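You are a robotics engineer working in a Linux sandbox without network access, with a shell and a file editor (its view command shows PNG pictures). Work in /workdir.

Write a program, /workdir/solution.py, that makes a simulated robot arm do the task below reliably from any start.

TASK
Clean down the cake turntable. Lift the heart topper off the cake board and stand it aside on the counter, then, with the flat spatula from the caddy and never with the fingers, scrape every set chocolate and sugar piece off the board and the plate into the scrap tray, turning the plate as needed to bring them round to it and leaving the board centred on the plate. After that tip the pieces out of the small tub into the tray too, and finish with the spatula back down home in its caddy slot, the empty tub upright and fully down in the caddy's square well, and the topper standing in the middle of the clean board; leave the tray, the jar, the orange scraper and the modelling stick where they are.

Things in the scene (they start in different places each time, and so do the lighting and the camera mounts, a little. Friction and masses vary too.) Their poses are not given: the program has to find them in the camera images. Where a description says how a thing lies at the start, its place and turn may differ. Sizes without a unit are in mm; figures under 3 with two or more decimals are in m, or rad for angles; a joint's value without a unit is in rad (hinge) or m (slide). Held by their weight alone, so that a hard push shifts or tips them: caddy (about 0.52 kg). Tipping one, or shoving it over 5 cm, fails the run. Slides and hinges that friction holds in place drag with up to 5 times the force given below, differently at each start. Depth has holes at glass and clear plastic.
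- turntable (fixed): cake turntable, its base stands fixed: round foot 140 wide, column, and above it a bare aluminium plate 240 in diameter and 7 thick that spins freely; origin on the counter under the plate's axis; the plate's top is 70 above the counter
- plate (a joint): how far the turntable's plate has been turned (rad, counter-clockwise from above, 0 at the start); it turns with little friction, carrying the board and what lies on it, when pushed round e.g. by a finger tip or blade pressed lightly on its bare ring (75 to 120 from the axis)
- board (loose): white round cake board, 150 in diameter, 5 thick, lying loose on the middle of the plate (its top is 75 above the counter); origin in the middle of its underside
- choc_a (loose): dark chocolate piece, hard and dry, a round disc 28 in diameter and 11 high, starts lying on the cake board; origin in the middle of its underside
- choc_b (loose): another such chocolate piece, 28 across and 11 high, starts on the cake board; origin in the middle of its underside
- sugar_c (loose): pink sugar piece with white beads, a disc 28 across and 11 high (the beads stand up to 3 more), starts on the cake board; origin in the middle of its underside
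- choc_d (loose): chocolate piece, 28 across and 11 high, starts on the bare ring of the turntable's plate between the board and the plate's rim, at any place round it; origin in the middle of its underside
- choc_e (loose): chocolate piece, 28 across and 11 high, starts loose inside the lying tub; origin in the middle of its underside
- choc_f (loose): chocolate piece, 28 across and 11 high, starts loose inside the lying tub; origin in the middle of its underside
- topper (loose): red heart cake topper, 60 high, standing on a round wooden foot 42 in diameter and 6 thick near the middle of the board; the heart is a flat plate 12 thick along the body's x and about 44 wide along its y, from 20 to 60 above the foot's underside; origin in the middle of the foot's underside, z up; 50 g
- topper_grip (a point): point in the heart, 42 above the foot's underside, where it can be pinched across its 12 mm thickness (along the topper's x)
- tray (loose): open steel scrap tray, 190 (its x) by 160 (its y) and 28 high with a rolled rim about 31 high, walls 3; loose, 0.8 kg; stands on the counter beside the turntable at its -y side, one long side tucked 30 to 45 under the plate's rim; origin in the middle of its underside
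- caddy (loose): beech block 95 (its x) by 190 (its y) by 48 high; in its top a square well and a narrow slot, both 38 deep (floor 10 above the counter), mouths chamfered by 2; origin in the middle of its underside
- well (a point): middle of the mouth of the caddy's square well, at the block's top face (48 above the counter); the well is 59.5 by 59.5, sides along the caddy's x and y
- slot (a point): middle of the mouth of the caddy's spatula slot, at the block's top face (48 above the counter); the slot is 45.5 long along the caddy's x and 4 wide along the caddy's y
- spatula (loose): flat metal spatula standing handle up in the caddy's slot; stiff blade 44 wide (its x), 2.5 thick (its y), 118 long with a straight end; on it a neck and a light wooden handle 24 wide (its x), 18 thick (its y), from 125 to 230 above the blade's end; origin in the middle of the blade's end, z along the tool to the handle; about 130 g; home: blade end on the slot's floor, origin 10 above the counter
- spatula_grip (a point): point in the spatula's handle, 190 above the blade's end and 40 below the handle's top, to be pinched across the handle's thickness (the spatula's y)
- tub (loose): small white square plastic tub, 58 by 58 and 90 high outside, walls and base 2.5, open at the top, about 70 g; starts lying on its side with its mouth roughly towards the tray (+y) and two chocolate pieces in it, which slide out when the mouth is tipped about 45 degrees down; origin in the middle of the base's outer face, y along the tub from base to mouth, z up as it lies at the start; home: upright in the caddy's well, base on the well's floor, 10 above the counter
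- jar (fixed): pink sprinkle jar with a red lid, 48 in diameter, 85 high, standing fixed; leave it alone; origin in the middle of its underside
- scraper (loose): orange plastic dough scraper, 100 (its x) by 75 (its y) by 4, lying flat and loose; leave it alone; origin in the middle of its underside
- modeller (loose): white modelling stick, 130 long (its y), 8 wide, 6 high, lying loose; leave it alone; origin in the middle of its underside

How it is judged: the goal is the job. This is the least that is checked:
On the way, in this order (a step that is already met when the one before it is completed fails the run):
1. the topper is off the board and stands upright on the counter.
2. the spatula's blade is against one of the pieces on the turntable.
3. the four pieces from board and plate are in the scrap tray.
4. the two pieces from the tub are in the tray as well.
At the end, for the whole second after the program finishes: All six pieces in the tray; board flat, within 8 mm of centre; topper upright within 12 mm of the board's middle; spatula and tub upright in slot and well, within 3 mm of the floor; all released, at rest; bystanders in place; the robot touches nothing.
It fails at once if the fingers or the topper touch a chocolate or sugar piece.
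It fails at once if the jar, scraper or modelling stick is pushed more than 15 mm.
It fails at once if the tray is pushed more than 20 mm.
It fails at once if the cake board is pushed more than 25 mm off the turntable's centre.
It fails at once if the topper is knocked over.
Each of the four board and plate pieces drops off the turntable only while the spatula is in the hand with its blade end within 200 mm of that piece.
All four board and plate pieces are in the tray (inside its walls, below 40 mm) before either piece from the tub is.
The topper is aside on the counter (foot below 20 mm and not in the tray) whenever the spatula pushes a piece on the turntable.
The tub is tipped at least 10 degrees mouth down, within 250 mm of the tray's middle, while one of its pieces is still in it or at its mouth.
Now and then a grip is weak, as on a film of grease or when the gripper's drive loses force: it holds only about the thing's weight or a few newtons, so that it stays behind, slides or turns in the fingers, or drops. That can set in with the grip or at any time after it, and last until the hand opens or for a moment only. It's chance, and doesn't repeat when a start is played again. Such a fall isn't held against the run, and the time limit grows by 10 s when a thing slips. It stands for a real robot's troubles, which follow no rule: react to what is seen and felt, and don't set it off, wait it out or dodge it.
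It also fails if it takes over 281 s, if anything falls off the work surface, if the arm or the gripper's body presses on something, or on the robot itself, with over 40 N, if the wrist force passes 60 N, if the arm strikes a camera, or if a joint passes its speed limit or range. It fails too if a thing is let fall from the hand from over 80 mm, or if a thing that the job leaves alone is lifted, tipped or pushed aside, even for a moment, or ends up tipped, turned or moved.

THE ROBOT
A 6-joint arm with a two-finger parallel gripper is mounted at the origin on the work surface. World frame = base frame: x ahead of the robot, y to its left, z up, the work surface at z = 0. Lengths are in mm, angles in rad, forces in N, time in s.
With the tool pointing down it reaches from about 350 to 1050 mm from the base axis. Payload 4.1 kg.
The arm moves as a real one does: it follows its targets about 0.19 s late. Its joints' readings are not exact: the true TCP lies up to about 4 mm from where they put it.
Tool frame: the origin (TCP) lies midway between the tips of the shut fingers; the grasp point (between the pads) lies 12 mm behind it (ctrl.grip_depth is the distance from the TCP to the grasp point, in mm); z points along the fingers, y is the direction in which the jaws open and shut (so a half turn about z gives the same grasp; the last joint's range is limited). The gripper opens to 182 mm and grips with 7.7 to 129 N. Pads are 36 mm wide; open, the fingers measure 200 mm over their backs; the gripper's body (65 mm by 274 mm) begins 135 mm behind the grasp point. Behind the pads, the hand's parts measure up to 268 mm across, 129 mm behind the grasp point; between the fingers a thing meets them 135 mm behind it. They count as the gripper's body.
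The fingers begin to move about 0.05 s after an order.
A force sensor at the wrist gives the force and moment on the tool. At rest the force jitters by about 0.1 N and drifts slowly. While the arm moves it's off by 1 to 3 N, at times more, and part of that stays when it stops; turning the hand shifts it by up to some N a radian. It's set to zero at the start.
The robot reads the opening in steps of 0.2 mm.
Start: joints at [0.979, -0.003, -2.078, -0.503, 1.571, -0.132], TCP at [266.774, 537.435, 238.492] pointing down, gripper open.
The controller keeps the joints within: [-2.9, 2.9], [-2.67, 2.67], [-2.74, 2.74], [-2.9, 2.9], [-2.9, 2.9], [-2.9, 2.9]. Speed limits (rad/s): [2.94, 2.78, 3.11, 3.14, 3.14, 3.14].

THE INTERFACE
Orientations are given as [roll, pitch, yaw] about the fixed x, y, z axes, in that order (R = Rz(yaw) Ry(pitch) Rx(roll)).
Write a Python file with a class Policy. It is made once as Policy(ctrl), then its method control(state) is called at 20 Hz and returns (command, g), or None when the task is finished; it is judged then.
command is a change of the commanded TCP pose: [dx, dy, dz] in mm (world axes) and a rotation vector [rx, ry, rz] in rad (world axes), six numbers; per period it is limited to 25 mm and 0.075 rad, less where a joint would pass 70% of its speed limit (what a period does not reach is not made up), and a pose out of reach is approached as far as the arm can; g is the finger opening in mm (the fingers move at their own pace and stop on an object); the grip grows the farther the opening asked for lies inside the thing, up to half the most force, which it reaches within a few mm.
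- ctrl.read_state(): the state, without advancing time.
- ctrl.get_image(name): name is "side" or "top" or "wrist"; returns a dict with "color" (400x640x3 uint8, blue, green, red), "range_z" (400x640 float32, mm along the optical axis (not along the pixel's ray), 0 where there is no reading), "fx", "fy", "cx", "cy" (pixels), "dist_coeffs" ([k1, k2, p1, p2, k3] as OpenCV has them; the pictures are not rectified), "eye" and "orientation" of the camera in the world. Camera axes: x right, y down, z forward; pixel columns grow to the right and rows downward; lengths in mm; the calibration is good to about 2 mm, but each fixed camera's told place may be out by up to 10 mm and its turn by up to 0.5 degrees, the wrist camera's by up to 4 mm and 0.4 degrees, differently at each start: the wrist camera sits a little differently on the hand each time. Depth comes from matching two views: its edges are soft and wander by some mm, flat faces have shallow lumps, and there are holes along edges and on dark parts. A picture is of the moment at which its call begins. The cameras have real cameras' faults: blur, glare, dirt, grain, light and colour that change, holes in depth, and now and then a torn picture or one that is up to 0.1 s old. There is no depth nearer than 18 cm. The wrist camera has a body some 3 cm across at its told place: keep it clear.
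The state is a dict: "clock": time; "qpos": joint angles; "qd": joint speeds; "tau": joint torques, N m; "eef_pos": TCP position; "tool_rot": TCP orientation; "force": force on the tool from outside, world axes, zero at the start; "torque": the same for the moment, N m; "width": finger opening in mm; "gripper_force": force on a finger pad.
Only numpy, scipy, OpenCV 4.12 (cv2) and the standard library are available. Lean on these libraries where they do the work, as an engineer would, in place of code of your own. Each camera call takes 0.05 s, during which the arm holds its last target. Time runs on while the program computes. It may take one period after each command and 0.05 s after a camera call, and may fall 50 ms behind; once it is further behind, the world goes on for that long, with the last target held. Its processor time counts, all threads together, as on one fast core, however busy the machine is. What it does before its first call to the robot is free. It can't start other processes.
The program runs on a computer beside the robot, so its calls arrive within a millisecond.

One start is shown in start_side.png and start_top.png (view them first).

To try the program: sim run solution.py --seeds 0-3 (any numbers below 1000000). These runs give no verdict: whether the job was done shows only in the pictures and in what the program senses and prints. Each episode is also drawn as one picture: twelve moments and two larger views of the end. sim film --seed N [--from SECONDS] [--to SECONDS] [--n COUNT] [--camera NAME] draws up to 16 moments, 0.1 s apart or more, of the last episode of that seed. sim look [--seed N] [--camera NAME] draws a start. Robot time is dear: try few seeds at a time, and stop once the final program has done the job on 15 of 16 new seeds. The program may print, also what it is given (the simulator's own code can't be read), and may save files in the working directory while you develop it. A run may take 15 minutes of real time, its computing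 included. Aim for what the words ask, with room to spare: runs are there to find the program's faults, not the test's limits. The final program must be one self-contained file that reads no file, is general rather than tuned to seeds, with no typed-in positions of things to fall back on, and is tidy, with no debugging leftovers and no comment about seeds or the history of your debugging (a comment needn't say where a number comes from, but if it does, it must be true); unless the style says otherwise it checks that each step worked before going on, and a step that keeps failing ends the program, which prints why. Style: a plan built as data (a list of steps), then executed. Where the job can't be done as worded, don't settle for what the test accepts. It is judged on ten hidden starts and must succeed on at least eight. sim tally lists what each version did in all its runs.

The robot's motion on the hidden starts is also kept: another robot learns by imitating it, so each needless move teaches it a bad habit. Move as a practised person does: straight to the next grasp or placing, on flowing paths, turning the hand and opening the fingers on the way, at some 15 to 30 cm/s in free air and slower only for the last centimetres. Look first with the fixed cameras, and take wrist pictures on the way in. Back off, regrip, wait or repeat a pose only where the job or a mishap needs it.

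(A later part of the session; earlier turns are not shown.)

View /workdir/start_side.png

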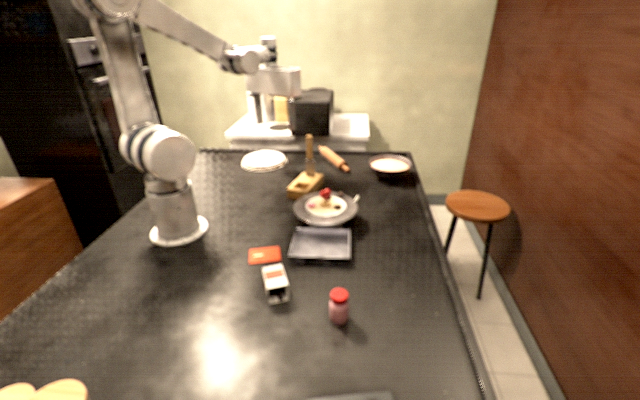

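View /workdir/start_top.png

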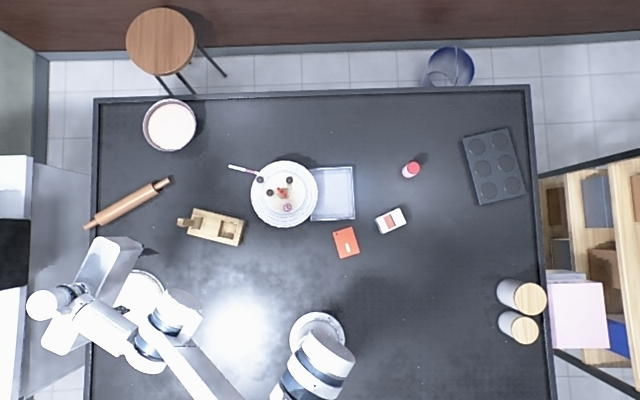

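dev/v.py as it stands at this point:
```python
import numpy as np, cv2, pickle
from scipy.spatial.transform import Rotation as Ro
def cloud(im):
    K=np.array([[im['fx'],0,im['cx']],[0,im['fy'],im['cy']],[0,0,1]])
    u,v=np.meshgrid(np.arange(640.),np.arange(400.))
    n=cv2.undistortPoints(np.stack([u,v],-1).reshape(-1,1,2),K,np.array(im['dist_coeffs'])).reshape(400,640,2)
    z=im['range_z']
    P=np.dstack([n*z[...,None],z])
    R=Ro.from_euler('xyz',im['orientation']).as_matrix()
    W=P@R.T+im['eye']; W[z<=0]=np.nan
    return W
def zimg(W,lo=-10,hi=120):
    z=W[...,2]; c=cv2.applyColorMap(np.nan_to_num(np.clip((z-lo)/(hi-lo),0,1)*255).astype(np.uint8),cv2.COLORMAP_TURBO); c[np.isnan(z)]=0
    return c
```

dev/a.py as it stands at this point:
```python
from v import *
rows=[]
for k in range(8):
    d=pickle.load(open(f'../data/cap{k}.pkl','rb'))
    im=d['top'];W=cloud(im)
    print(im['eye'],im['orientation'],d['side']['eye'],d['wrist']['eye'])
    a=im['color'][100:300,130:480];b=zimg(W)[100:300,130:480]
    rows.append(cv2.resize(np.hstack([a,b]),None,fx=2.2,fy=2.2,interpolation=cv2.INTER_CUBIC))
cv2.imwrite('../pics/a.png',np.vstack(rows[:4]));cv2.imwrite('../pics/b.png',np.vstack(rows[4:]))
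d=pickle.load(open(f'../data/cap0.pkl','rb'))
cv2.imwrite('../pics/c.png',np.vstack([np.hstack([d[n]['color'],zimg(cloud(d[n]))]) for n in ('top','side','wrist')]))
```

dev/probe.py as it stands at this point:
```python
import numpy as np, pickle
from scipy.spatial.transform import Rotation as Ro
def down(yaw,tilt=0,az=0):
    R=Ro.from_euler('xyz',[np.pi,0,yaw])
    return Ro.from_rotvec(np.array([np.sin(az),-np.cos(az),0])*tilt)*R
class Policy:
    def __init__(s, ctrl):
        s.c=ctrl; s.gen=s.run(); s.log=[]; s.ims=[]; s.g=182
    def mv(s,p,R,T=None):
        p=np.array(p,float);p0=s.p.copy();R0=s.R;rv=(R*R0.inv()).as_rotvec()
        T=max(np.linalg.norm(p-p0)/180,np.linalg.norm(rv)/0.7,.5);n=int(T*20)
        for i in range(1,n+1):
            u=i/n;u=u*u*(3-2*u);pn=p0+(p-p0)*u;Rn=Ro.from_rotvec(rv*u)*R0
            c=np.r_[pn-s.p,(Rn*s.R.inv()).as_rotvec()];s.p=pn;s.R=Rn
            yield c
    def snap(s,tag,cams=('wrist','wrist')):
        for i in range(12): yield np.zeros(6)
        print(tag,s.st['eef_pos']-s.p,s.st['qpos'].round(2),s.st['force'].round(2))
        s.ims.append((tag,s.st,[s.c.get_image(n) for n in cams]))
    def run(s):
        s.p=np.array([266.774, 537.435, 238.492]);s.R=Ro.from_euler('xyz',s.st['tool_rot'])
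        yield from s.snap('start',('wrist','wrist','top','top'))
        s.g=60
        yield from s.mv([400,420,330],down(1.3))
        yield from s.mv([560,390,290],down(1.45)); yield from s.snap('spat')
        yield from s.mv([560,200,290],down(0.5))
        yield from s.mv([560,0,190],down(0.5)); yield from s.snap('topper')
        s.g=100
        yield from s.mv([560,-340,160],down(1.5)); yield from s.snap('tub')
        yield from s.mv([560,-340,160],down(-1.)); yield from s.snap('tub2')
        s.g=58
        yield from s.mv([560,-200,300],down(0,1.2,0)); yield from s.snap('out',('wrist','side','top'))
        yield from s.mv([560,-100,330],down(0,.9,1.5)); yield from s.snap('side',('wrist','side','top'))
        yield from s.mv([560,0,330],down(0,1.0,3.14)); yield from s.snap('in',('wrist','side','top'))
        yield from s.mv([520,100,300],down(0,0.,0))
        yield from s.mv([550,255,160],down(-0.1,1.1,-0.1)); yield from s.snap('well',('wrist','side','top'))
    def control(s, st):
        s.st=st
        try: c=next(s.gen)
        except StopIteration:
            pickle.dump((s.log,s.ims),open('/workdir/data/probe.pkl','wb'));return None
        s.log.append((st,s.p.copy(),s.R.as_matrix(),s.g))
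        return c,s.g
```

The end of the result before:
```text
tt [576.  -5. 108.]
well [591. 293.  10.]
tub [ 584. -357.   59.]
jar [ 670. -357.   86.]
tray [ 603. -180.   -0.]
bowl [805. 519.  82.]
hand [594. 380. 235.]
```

```bash
cd /workdir; sed -i 's/\[560,390,290\]/[570,380,290]/; s/\[550,255,160\]/[570,293,170]/' dev/probe.py; time sim run dev/probe.py --seeds 0; cd dev; cat > b.py <<'E'
from v import *
log,ims=pickle.load(open('../data/probe.pkl','rb'))
rows=[]
for tag,st,I in ims:
    if tag in('spat','topper','tub','tub2','well'):
        rows.append(np.hstack([I[0]['color'],zimg(cloud(I[0]))])[:280])
cv2.imwrite('../pics/a.png',np.vstack(rows))
rows=[np.hstack([I[1]['color'],I[2]['color']]) for tag,st,I in ims[-4:]]
cv2.imwrite('../pics/b.png',np.vstack(rows))
E
python3 b.py
```

View /workdir/pics/a.png

View /workdir/pics/b.png

```text
seed 0: ran (27.0 s, 0.05 s of it while the program computed)
  peaks (forces smoothed over 0.04 s; joint_speed as a share of its limit): {'wrist_N': 1.64, 'joint_speed': 0.7}
  printed:
    start [-0.28450979 -0.38251709 -0.72551904] [ 0.98 -0.   -2.08 -0.5   1.57 -0.13] [-0.03 -0.1   0.03]
    spat [-0.33248635 -0.13751227  0.41841874] [ 0.47  0.13 -1.8  -0.36  1.57 -0.98] [-3.16  0.08  0.07]
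    topper [0.18095395 0.73983975 0.34135923] [-0.14 -0.03 -2.23 -0.64  1.57 -0.64] [ 4.28 -1.79  0.12]
    tub [0.19254683 0.26276831 0.35960244] [-0.67  0.22 -2.04 -0.69  1.57 -2.17] [-3.41 -0.05  0.14]
    tub2 [0.45781185 0.05002421 0.051239  ] [-0.67  0.23 -2.04 -0.69  1.57  0.33] [  4.27 -13.1   -0.05]
    out [-0.11117476  0.08065811  0.32142692] [-0.88  0.75 -2.62 -2.83  2.38 -0.41] [ 1.57 -5.58  7.71]
    side [  2.67475722 -15.21516297  -4.81524181] [-0.72 -0.02 -1.88  0.16  2.29 -0.89] [ 6.22 -6.55  3.22]
    in [  2.40785197 -15.30040073  -4.8334462 ] [-0.08  0.53 -1.04  0.86  1.42 -0.13] [ 2.8  -4.69 -5.97]
    well [  0.49204854 -33.43000708   7.81573497] [ 0.64  1.01 -2.33 -2.73  0.83  0.32] [ 2.81 -5.32  7.11]
seed 0 drawn, picture: /workdir/pics/film_9_0.png
1 run

real	0m55.480s
user	0m0.054s
sys	0m0.009s
```

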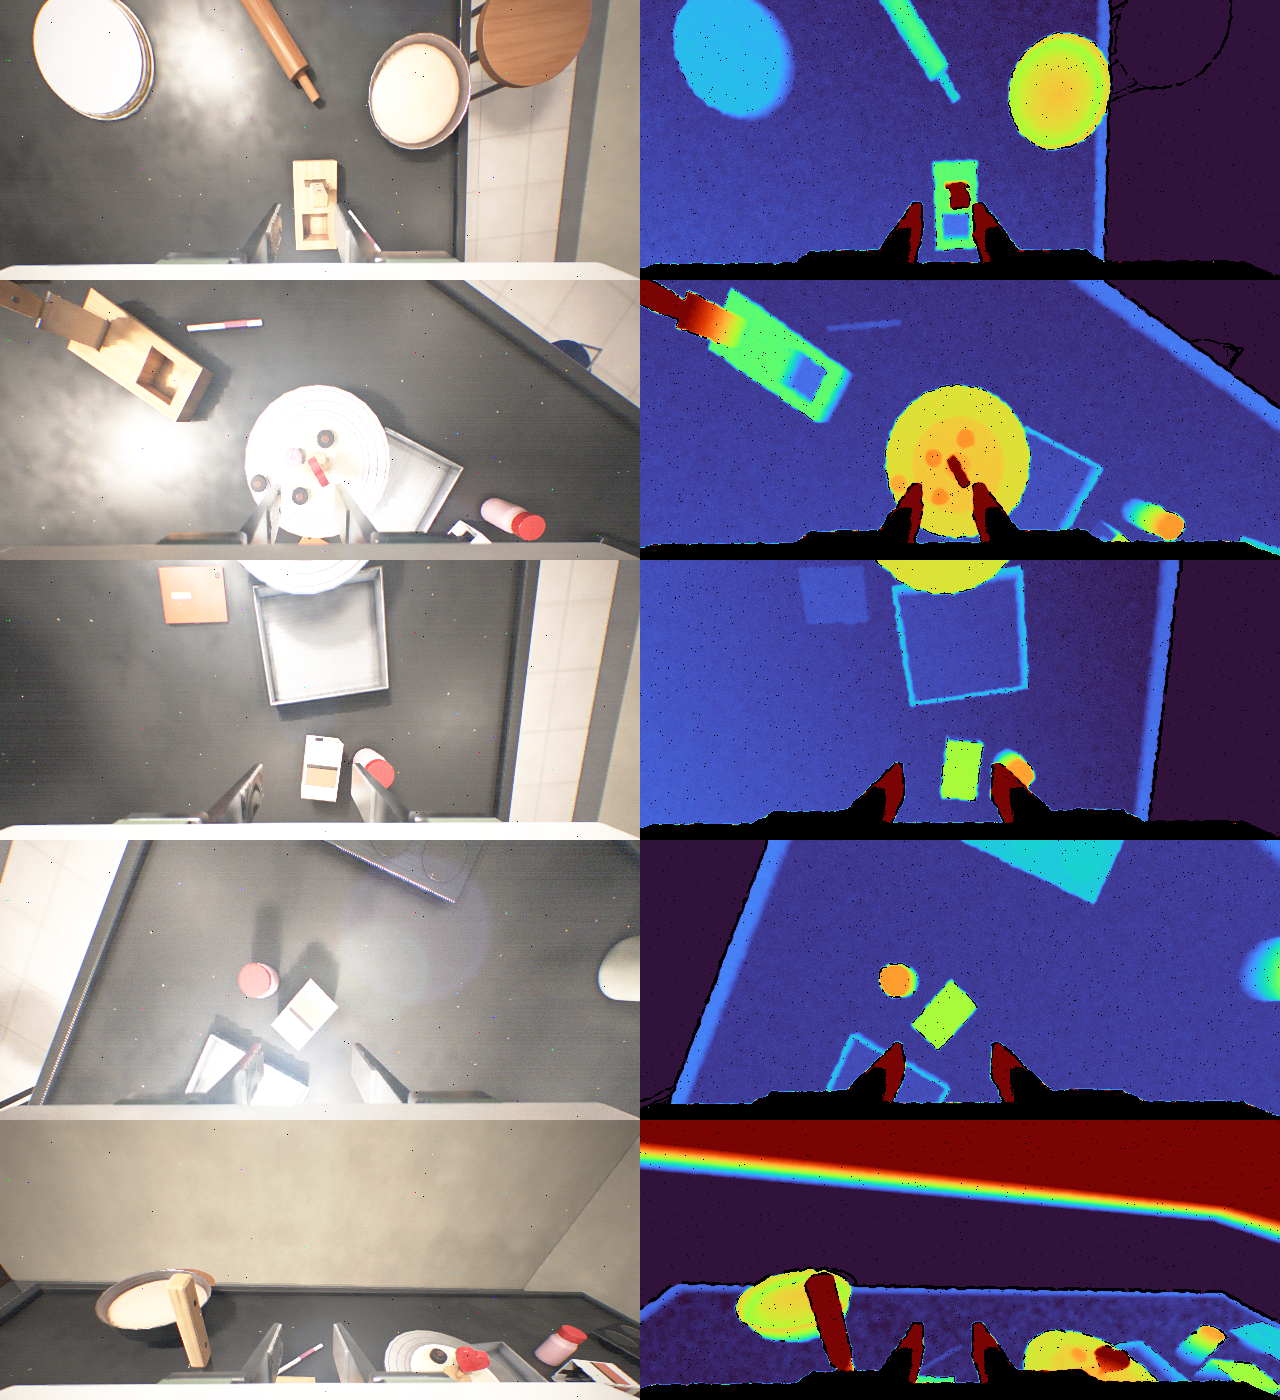

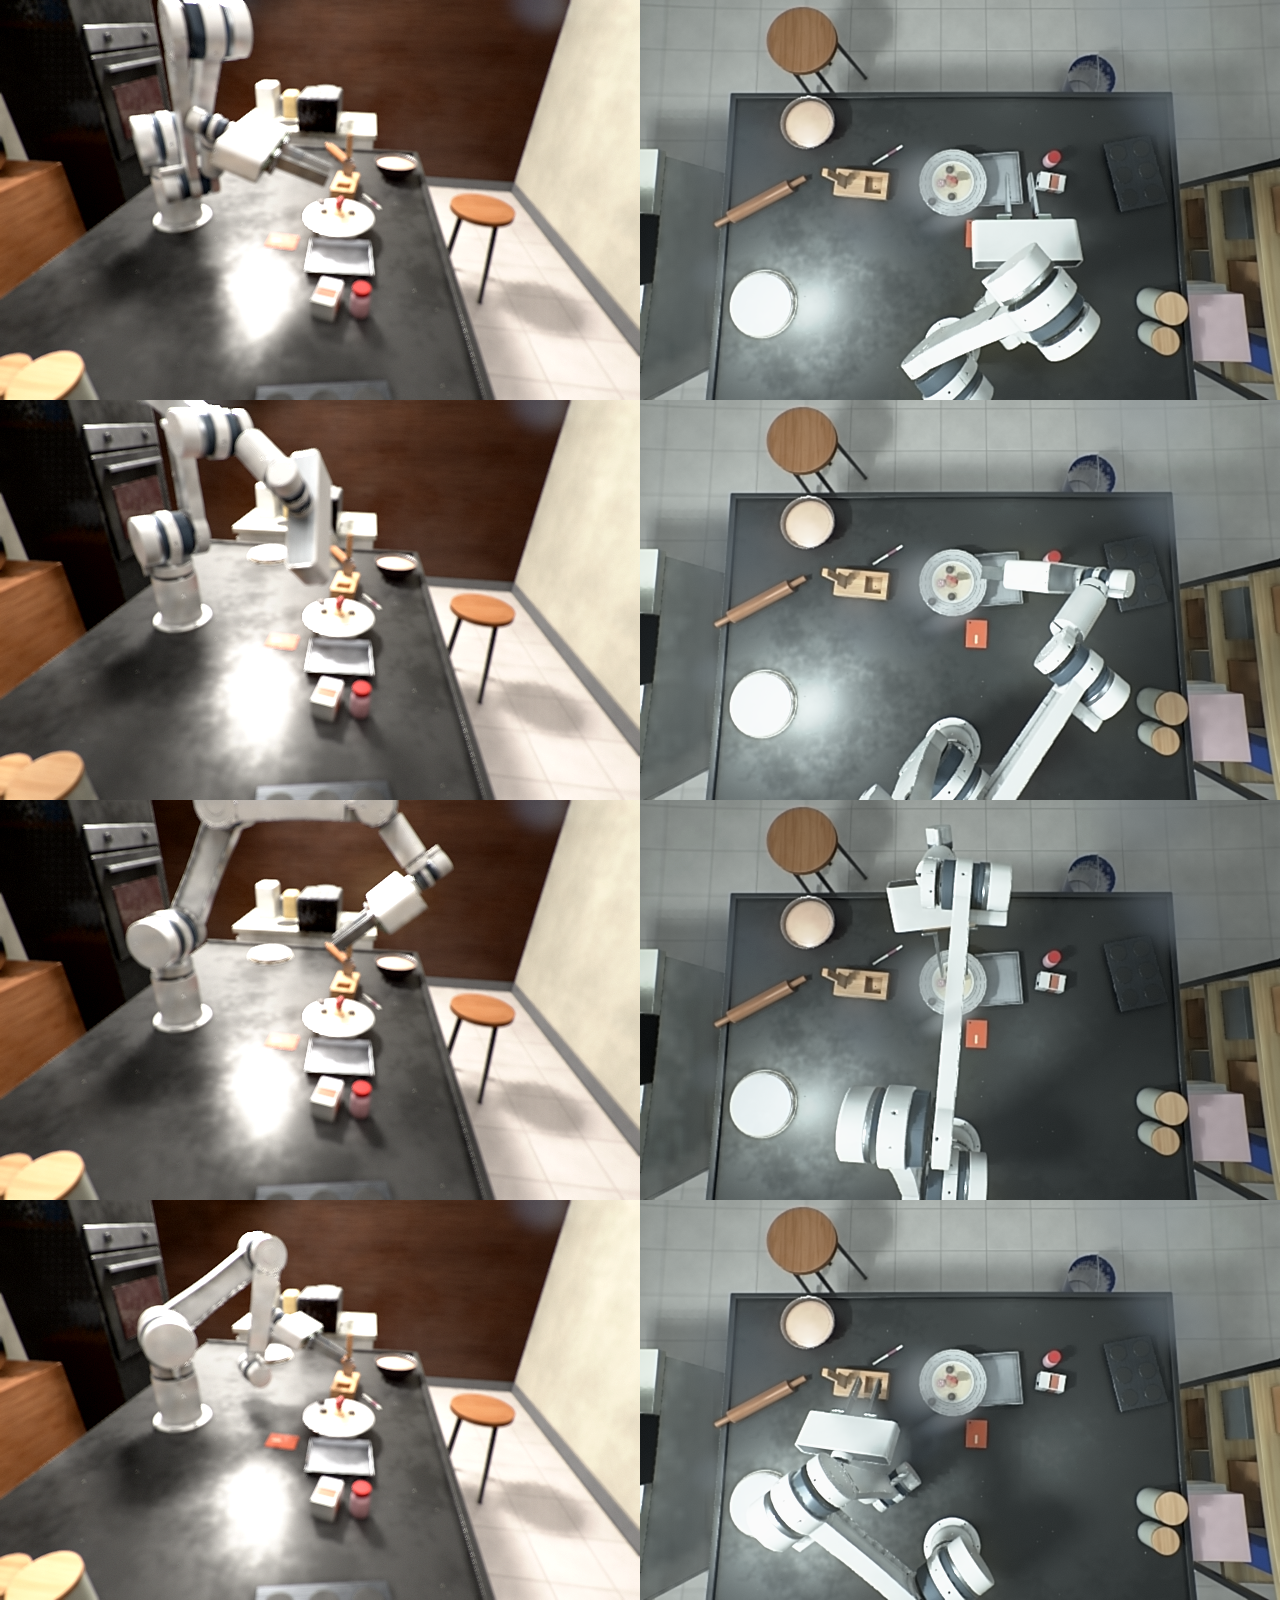

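```bash
cd /workdir/dev; cat > k.py <<'E'
from v import *
from scipy.optimize import least_squares
np.set_printoptions(suppress=True,precision=4,linewidth=150)
log,ims=pickle.load(open('../data/probe.pkl','rb'))
Q=np.array([l[0]['qpos'] for l in log]);P=np.array([l[0]['eef_pos'] for l in log]);R=Ro.from_euler('xyz',[l[0]['tool_rot'] for l in log])
q0=np.zeros(6)
# product of exponentials fit about the start pose
def fk(x,Q):
    n=len(Q);Rr=np.tile(np.eye(3),(n,1,1));p=np.zeros((n,3))
    for i in range(6):
        w=x[i*6:i*6+3]/np.linalg.norm(x[i*6:i*6+3]);c=x[i*6+3:i*6+6]
        Ri=Ro.from_rotvec(np.outer(Q[:,i]-Qr[i],w)).as_matrix()
        p=p+np.einsum('nij,nj->ni',Rr,c-Ri@c);Rr=Rr@Ri
    return p+Rr@x[36:39],Ro.from_matrix(Rr)*Ro.from_euler('xyz',x[39:42])
Qr=np.array([0,0,-np.pi/2,0,np.pi/2,0])
x0=np.r_[0,0,1,0,0,0, 0,1,0,0,0,300, 0,-1,0,0,0,800, 0,1,0,450,0,800, 1,0,0,500,80,800, 0,0,-1,600,80,0, 600,80,450,np.pi,0,0.]
def res(x):
    p,r=fk(x,Q[::3]);return np.r_[(p-P[::3]).ravel(),300*(r*R[::3].inv()).as_rotvec().ravel(),1e-5*(x-x0)]
best=None
import itertools
for s in itertools.product([1,-1],repeat=2):
    x=x0.copy();x[18:21]*=s[0];x[24:27]*=s[1]
    o=least_squares(res,x,max_nfev=60);print(o.cost)
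    if best is None or o.cost<best.cost:best=o
x=best.x
for i in range(6):print(x[i*6:i*6+3]/np.linalg.norm(x[i*6:i*6+3]),x[i*6+3:i*6+6])
print(x[36:],np.abs(best.fun).max())
for tag,st,I in ims:
    Rt=Ro.from_euler('xyz',st['tool_rot']);print(tag,Rt.inv().apply(I[0]['eye']-st['eef_pos']),(Rt.inv()*Ro.from_euler('xyz',I[0]['orientation'])).as_euler('xyz'))
for l in log[10:75:2]:print(round(l[0]['clock'],2),l[0]['eef_pos'],l[1],l[0]['force'],l[0]['width'])
for tag,st,I in ims[:2]:
    for a,b in ((0,1),(2,3))[:len(I)//2]:
        A,B=I[a]['range_z'],I[b]['range_z'];m=(A>0)&(B>0)&(A<1400);print(np.median(abs(A-B)[m]), np.median(abs(cv2.blur(A-B,(7,7)))[m]))
E
python3 k.py
```

View /workdir/pics/film_9_0.png

```text
5.208770799852764e-07
5.208770799852623e-07
5.208770799852621e-07
5.208770799862298e-07
[0. 0. 1.] [-0. -0. -0.]
[ 0.  1. -0.] [ -0.    -0.   311.58]
[-0. -1.  0.] [ -0.     0.   759.84]
[ 0.  1. -0.] [426.54  -0.   759.84]
[ 1.  0. -0.] [500.    78.7  759.84]
[-0. -0. -1.] [649.28  78.7   -0.  ]
[649.28    78.7    444.3      3.1416   0.       0.    ] 0.0004928000000064902
start [  77.8782    1.1658 -243.484 ] [-0.2196  0.      1.5711]
spat [  77.8784    1.1477 -243.4808] [-0.2196  0.      1.5711]
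topper [  77.8825    1.1381 -243.4919] [-0.2196  0.      1.5711]
tub [  77.872     1.152  -243.5017] [-0.2196  0.      1.5711]
tub2 [  77.8832    1.1422 -243.4813] [-0.2196  0.      1.571 ]
out [  77.8729    1.1549 -243.4899] [-0.2196  0.      1.5711]
side [  77.8755    1.1616 -243.5161] [-0.2196  0.      1.5711]
in [  77.8519    1.1552 -243.5044] [-0.2196  0.      1.5711]
well [  77.8849    1.1422 -243.4906] [-0.2196  0.      1.5711]
0.5 [266.5262 537.0259 237.7477] [266.774 537.435 238.492] [-0.0354 -0.1054  0.0256] 182.04000000000002
0.6 [266.4895 537.0525 237.7665] [267.5748 536.7292 239.042 ] [-0.0269 -0.1014  0.0332] 182.04000000000002
0.9 [266.4991 537.0536 237.7736] [273.5304 531.4794 243.1327] [-0.0185  0.0076  0.091 ] 176.49
1.0 [266.5978 537.0614 238.4195] [284.2906 521.9946 250.5235] [-1.1664  1.0097 -1.2326] 154.95600000000002
1.1 [269.7529 532.8667 240.8993] [298.6542 509.3335 260.3893] [-1.4809  0.7831 -1.7233] 130.31400000000002
1.2 [279.2967 524.6652 247.5603] [315.42   494.5549 271.9051] [ 0.0309  1.6738 -1.0602] 105.45
1.3 [292.6532 513.7234 257.0502] [333.387  478.7175 284.246 ] [-2.4239  0.4677 -0.6336] 80.364
1.4 [308.3974 500.2661 267.9348] [351.354  462.8801 296.5869] [-1.0427  2.2396 -0.8609] 63.04800000000001
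1.5 [325.7204 485.407  279.8897] [368.1198 448.1015 308.1027] [-0.5325  1.72   -0.2498] 60.384
1.6 [343.5116 470.1344 292.2211] [382.4834 435.4404 317.9685] [-0.8258  1.3708  0.3078] 59.94
1.7 [360.5608 455.4395 303.9788] [393.2436 425.9556 325.3593] [-1.0875  0.0669  0.0048] 59.94
1.8 [375.5915 442.3704 314.3348] [399.1992 420.7058 329.45  ] [-1.6566  0.1903 -0.1213] 59.94
1.9 [387.4597 432.0568 322.5168] [401.3632 419.6793 329.6793] [-0.3047 -0.7656  0.399 ] 59.94
2.0 [395.089  425.3503 327.5804] [411.3763 417.3232 327.3232] [-1.2221 -0.3499  0.3946] 59.94
2.1 [400.3788 421.5942 330.0437] [429.1223 413.1477 323.1477] [-2.6873  0.1158 -0.1204] 59.94
2.2 [408.4941 417.9944 330.3254] [452.2219 407.7125 317.7125] [-4.1169  0.2908  1.1708] 59.94
2.3 [422.5458 413.3303 325.5991] [478.2957 401.5775 311.5775] [-2.9807  1.5956  0.6895] 59.94
2.4 [443.1685 408.5742 320.3259] [504.9643 395.3025 305.3025] [-2.6437  0.2562 -0.9974] 59.94
2.5 [467.3458 403.0055 314.4687] [529.8484 389.4474 299.4474] [-3.0716  0.2597 -0.683 ] 59.94
2.6 [492.9752 396.9751 308.2802] [550.5686 384.5721 294.5721] [-2.8102 -0.9418 -0.4406] 59.94
2.7 [517.6533 391.021  302.1374] [564.7456 381.2363 291.2363] [-2.1899  1.0282 -1.3858] 59.94
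2.8 [539.0916 385.7429 296.7287] [570. 380. 290.] [-0.881  -0.1724 -1.6505] 59.94
2.9 [555.0755 381.805  292.7112] [570. 380. 290.] [-1.0488 -0.7588 -0.1255] 59.94
3.0 [564.2769 379.9861 290.7863] [570. 380. 290.] [-2.1713 -0.9768 -0.2979] 59.94
3.1 [567.6013 379.5513 290.3743] [570. 380. 290.] [-2.0014  0.5092 -0.2063] 59.94
3.2 [568.6894 379.6743 290.6379] [570. 380. 290.] [-2.8662 -0.2116 -0.1944] 59.94
3.3 [569.216  379.8677 290.8139] [570. 380. 290.] [-2.8024  0.0474 -0.0524] 59.94
3.4 [569.5489 379.8838 290.5867] [570. 380. 290.] [-3.0939 -0.0244  0.0969] 59.94
3.6 [569.9261 379.7467 290.0959] [569.8435 377.1834 290.    ] [-3.3626  0.3408 -0.2058] 59.94
3.7 [570.1855 379.4869 290.1224] [569.4066 369.3187 290.    ] [-3.3625  0.4327 -0.1415] 59.94
3.8 [571.5732 377.7224 290.2465] [568.738 357.284 290.   ] [-2.6732  0.4801 -0.0735] 59.94
3.9 [573.4146 372.2456 291.5107] [567.8865 341.957  290.    ] [-1.781   0.8041 -0.5667] 59.94
4.0 [572.6415 361.5729 291.4675] [566.9009 324.2158 290.    ] [-2.9794  1.6516 -0.3636] 59.94
0.9506073 0.44264752
3.1588135 3.28268
1.124649 0.53016007
```

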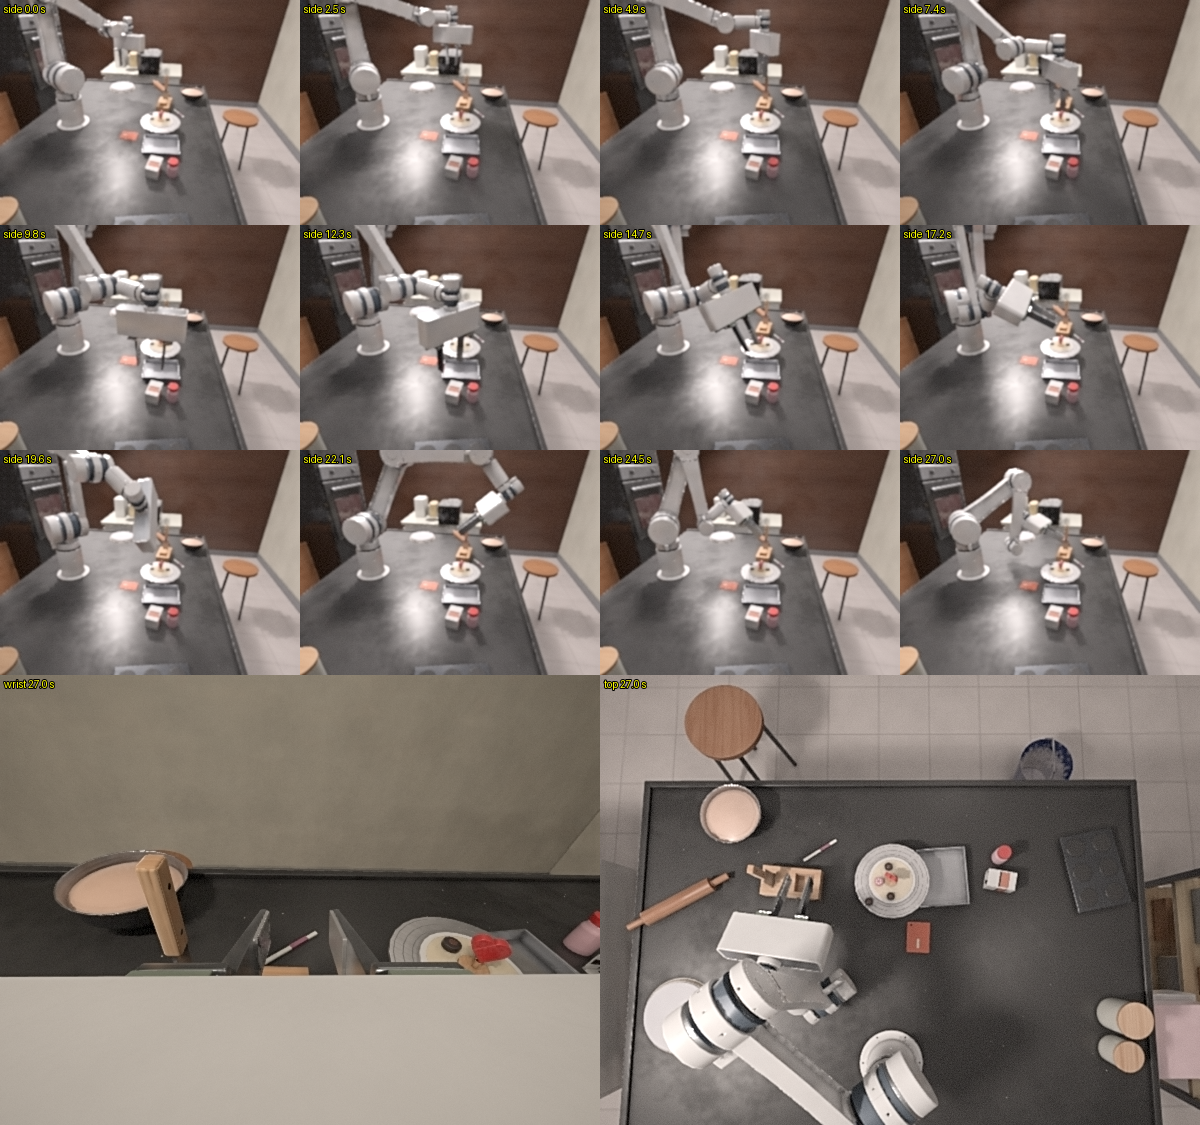

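```bash
cd /workdir/dev; cat > b.py <<'E'
from v import *
np.set_printoptions(suppress=True,precision=2,linewidth=170)
log,ims=pickle.load(open('../data/probe.pkl','rb'))
D={t:(st,I) for t,st,I in ims}
def crop(tag,x,y,w=130):
    im=D[tag][1][0];a=im['color'][y:y+w,x:x+w];b=zimg(cloud(im))[y:y+w,x:x+w]
    return cv2.resize(np.vstack([a,b]),(390,780),interpolation=cv2.INTER_CUBIC)
top=np.hstack([crop('tub',270,150,110),crop('tub2',245,115,110),crop('topper',250,115),crop('spat',255,140,120)])
# tubs in fixed cams
T=[];S=[]
for k,(u,v) in enumerate([(411,182),(445,228),(430,247),(395,224),(429,186),(378,204),(389,234),(427,222)]):
    d=pickle.load(open(f'../data/cap{k}.pkl','rb'));p=np.nanmean(cloud(d['top'])[v-1:v+2,u-1:u+2].reshape(-1,3),0)
    T.append(cv2.resize(d['top']['color'][v-22:v+22,u-22:u+22],(195,195),interpolation=cv2.INTER_CUBIC))
    s=d['side'];c=Ro.from_euler('xyz',s['orientation']).inv().apply(p-[0,0,25]-s['eye']);u=int(c[0]/c[2]*s['fx']+s['cx']);v=int(c[1]/c[2]*s['fy']+s['cy'])
    S.append(cv2.resize(s['color'][v-33:v+33,u-33:u+33],(195,195),interpolation=cv2.INTER_CUBIC));print(p)
cv2.imwrite('../pics/a.png',np.vstack([top,np.hstack(T),np.hstack(S)]))
# fingers in tool frame
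cv=np.zeros((900,1600,3),np.uint8)
for k in range(8):
    d=pickle.load(open(f'../data/cap{k}.pkl','rb'));st=d['st'];W=cloud(d['wrist']).reshape(-1,3);W=W[~np.isnan(W[:,0])]
    t=Ro.from_euler('xyz',st['tool_rot']).inv().apply(W-st['eef_pos']);t=t[(abs(t[:,0])<40)&(abs(t[:,1])<130)&(t[:,2]<30)]
    ox=(k%4)*400;oy=(k//4)*450
    for p in t:
        c=(0,255,0) if p[1]>0 else (0,128,255)
        cv2.circle(cv,(int(ox+100+p[0]*4),int(oy+320+p[2]*4)),0,c);cv2.circle(cv,(int(ox+280+(abs(p[1])-91)*4),int(oy+320+p[2]*4)),0,c)
    for x in(-72,72,180):cv2.line(cv,(ox+100+x,oy),(ox+100+x,oy+400),(90,90,90))
    cv2.line(cv,(ox,oy+320),(ox+400,oy+320),(90,90,90))
    m=(abs(W[:,2])<12)&(W[:,0]>0)&(W[:,0]<800)&(W[:,1]<750);A=np.c_[W[m,:2]-st['eef_pos'][:2],np.ones(m.sum())];z=W[m,2]
    for i in range(4):c=np.linalg.lstsq(A,z,rcond=None)[0];g=abs(A@c-z)<3;A=A[g];z=z[g]
    print(k,c*[57.3,57.3,1],np.std(A@c-z),len(t))
cv2.imwrite('../pics/b.png',cv)
for t,(st,I) in D.items():
    W=cloud(I[0]).reshape(-1,3);m=(abs(W[:,2])<12)&(W[:,0]>0)&(W[:,0]<850)&(abs(W[:,1])<700);A=np.c_[W[m,:2]-st['eef_pos'][:2],np.ones(m.sum())];z=W[m,2]
    if m.sum()<100:continue
    for i in range(4):c=np.linalg.lstsq(A,z,rcond=None)[0];g=abs(A@c-z)<3;A=A[g];z=z[g]
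    print(t,c*[57.3,57.3,1],np.std(A@c-z))
E
python3 b.py
```

View /workdir/pics/a.png

View /workdir/pics/b.png

```text
[ 584.28 -356.64   58.75]
[ 407.88 -458.9    61.73]
[ 353.64 -404.1    47.82]
[ 443.47 -301.39   62.71]
[ 558.5  -409.42   50.22]
[ 490.78 -235.31   55.37]
[ 403.04 -278.76   69.26]
[ 448.9  -384.38   65.73]
0 [-0.12 -0.27 -2.47] 0.952347373031303 3039
1 [-0.01 -0.37  0.39] 0.9503884940474793 2840
2 [ 0.09 -0.42 -2.7 ] 0.9568142808642695 2872
3 [ 0.35 -0.42 -0.91] 0.9562529030825265 2996
4 [ 0.07 -0.41  0.64] 0.9467292227499273 2832
5 [ 0.22 -0.34 -2.6 ] 0.9545422418799704 2709
6 [ 0.03 -0.41  0.67] 0.9511936151562245 2904
7 [ 0.17 -0.6   1.29] 0.9475371455918593 2812
start [-0.12 -0.27 -2.45] 0.9539048860334075
spat [-0.28 -0.46 -3.04] 1.0089715458417094
topper [-0.46 -0.13 -2.09] 0.9535567923189386
tub [-0.6  -0.21 -2.21] 1.0936874650249604
tub2 [-0.13  0.11 -2.32] 0.884857579022596
out [-0.36  0.02 -7.39] 1.1436574185724888
side [-0.59  0.11 -3.91] 1.323876316452592
in [-0.23  0.03  0.24] 1.2426547601500288
well [-0.39 -0.17 -4.65] 1.034125108410111
```

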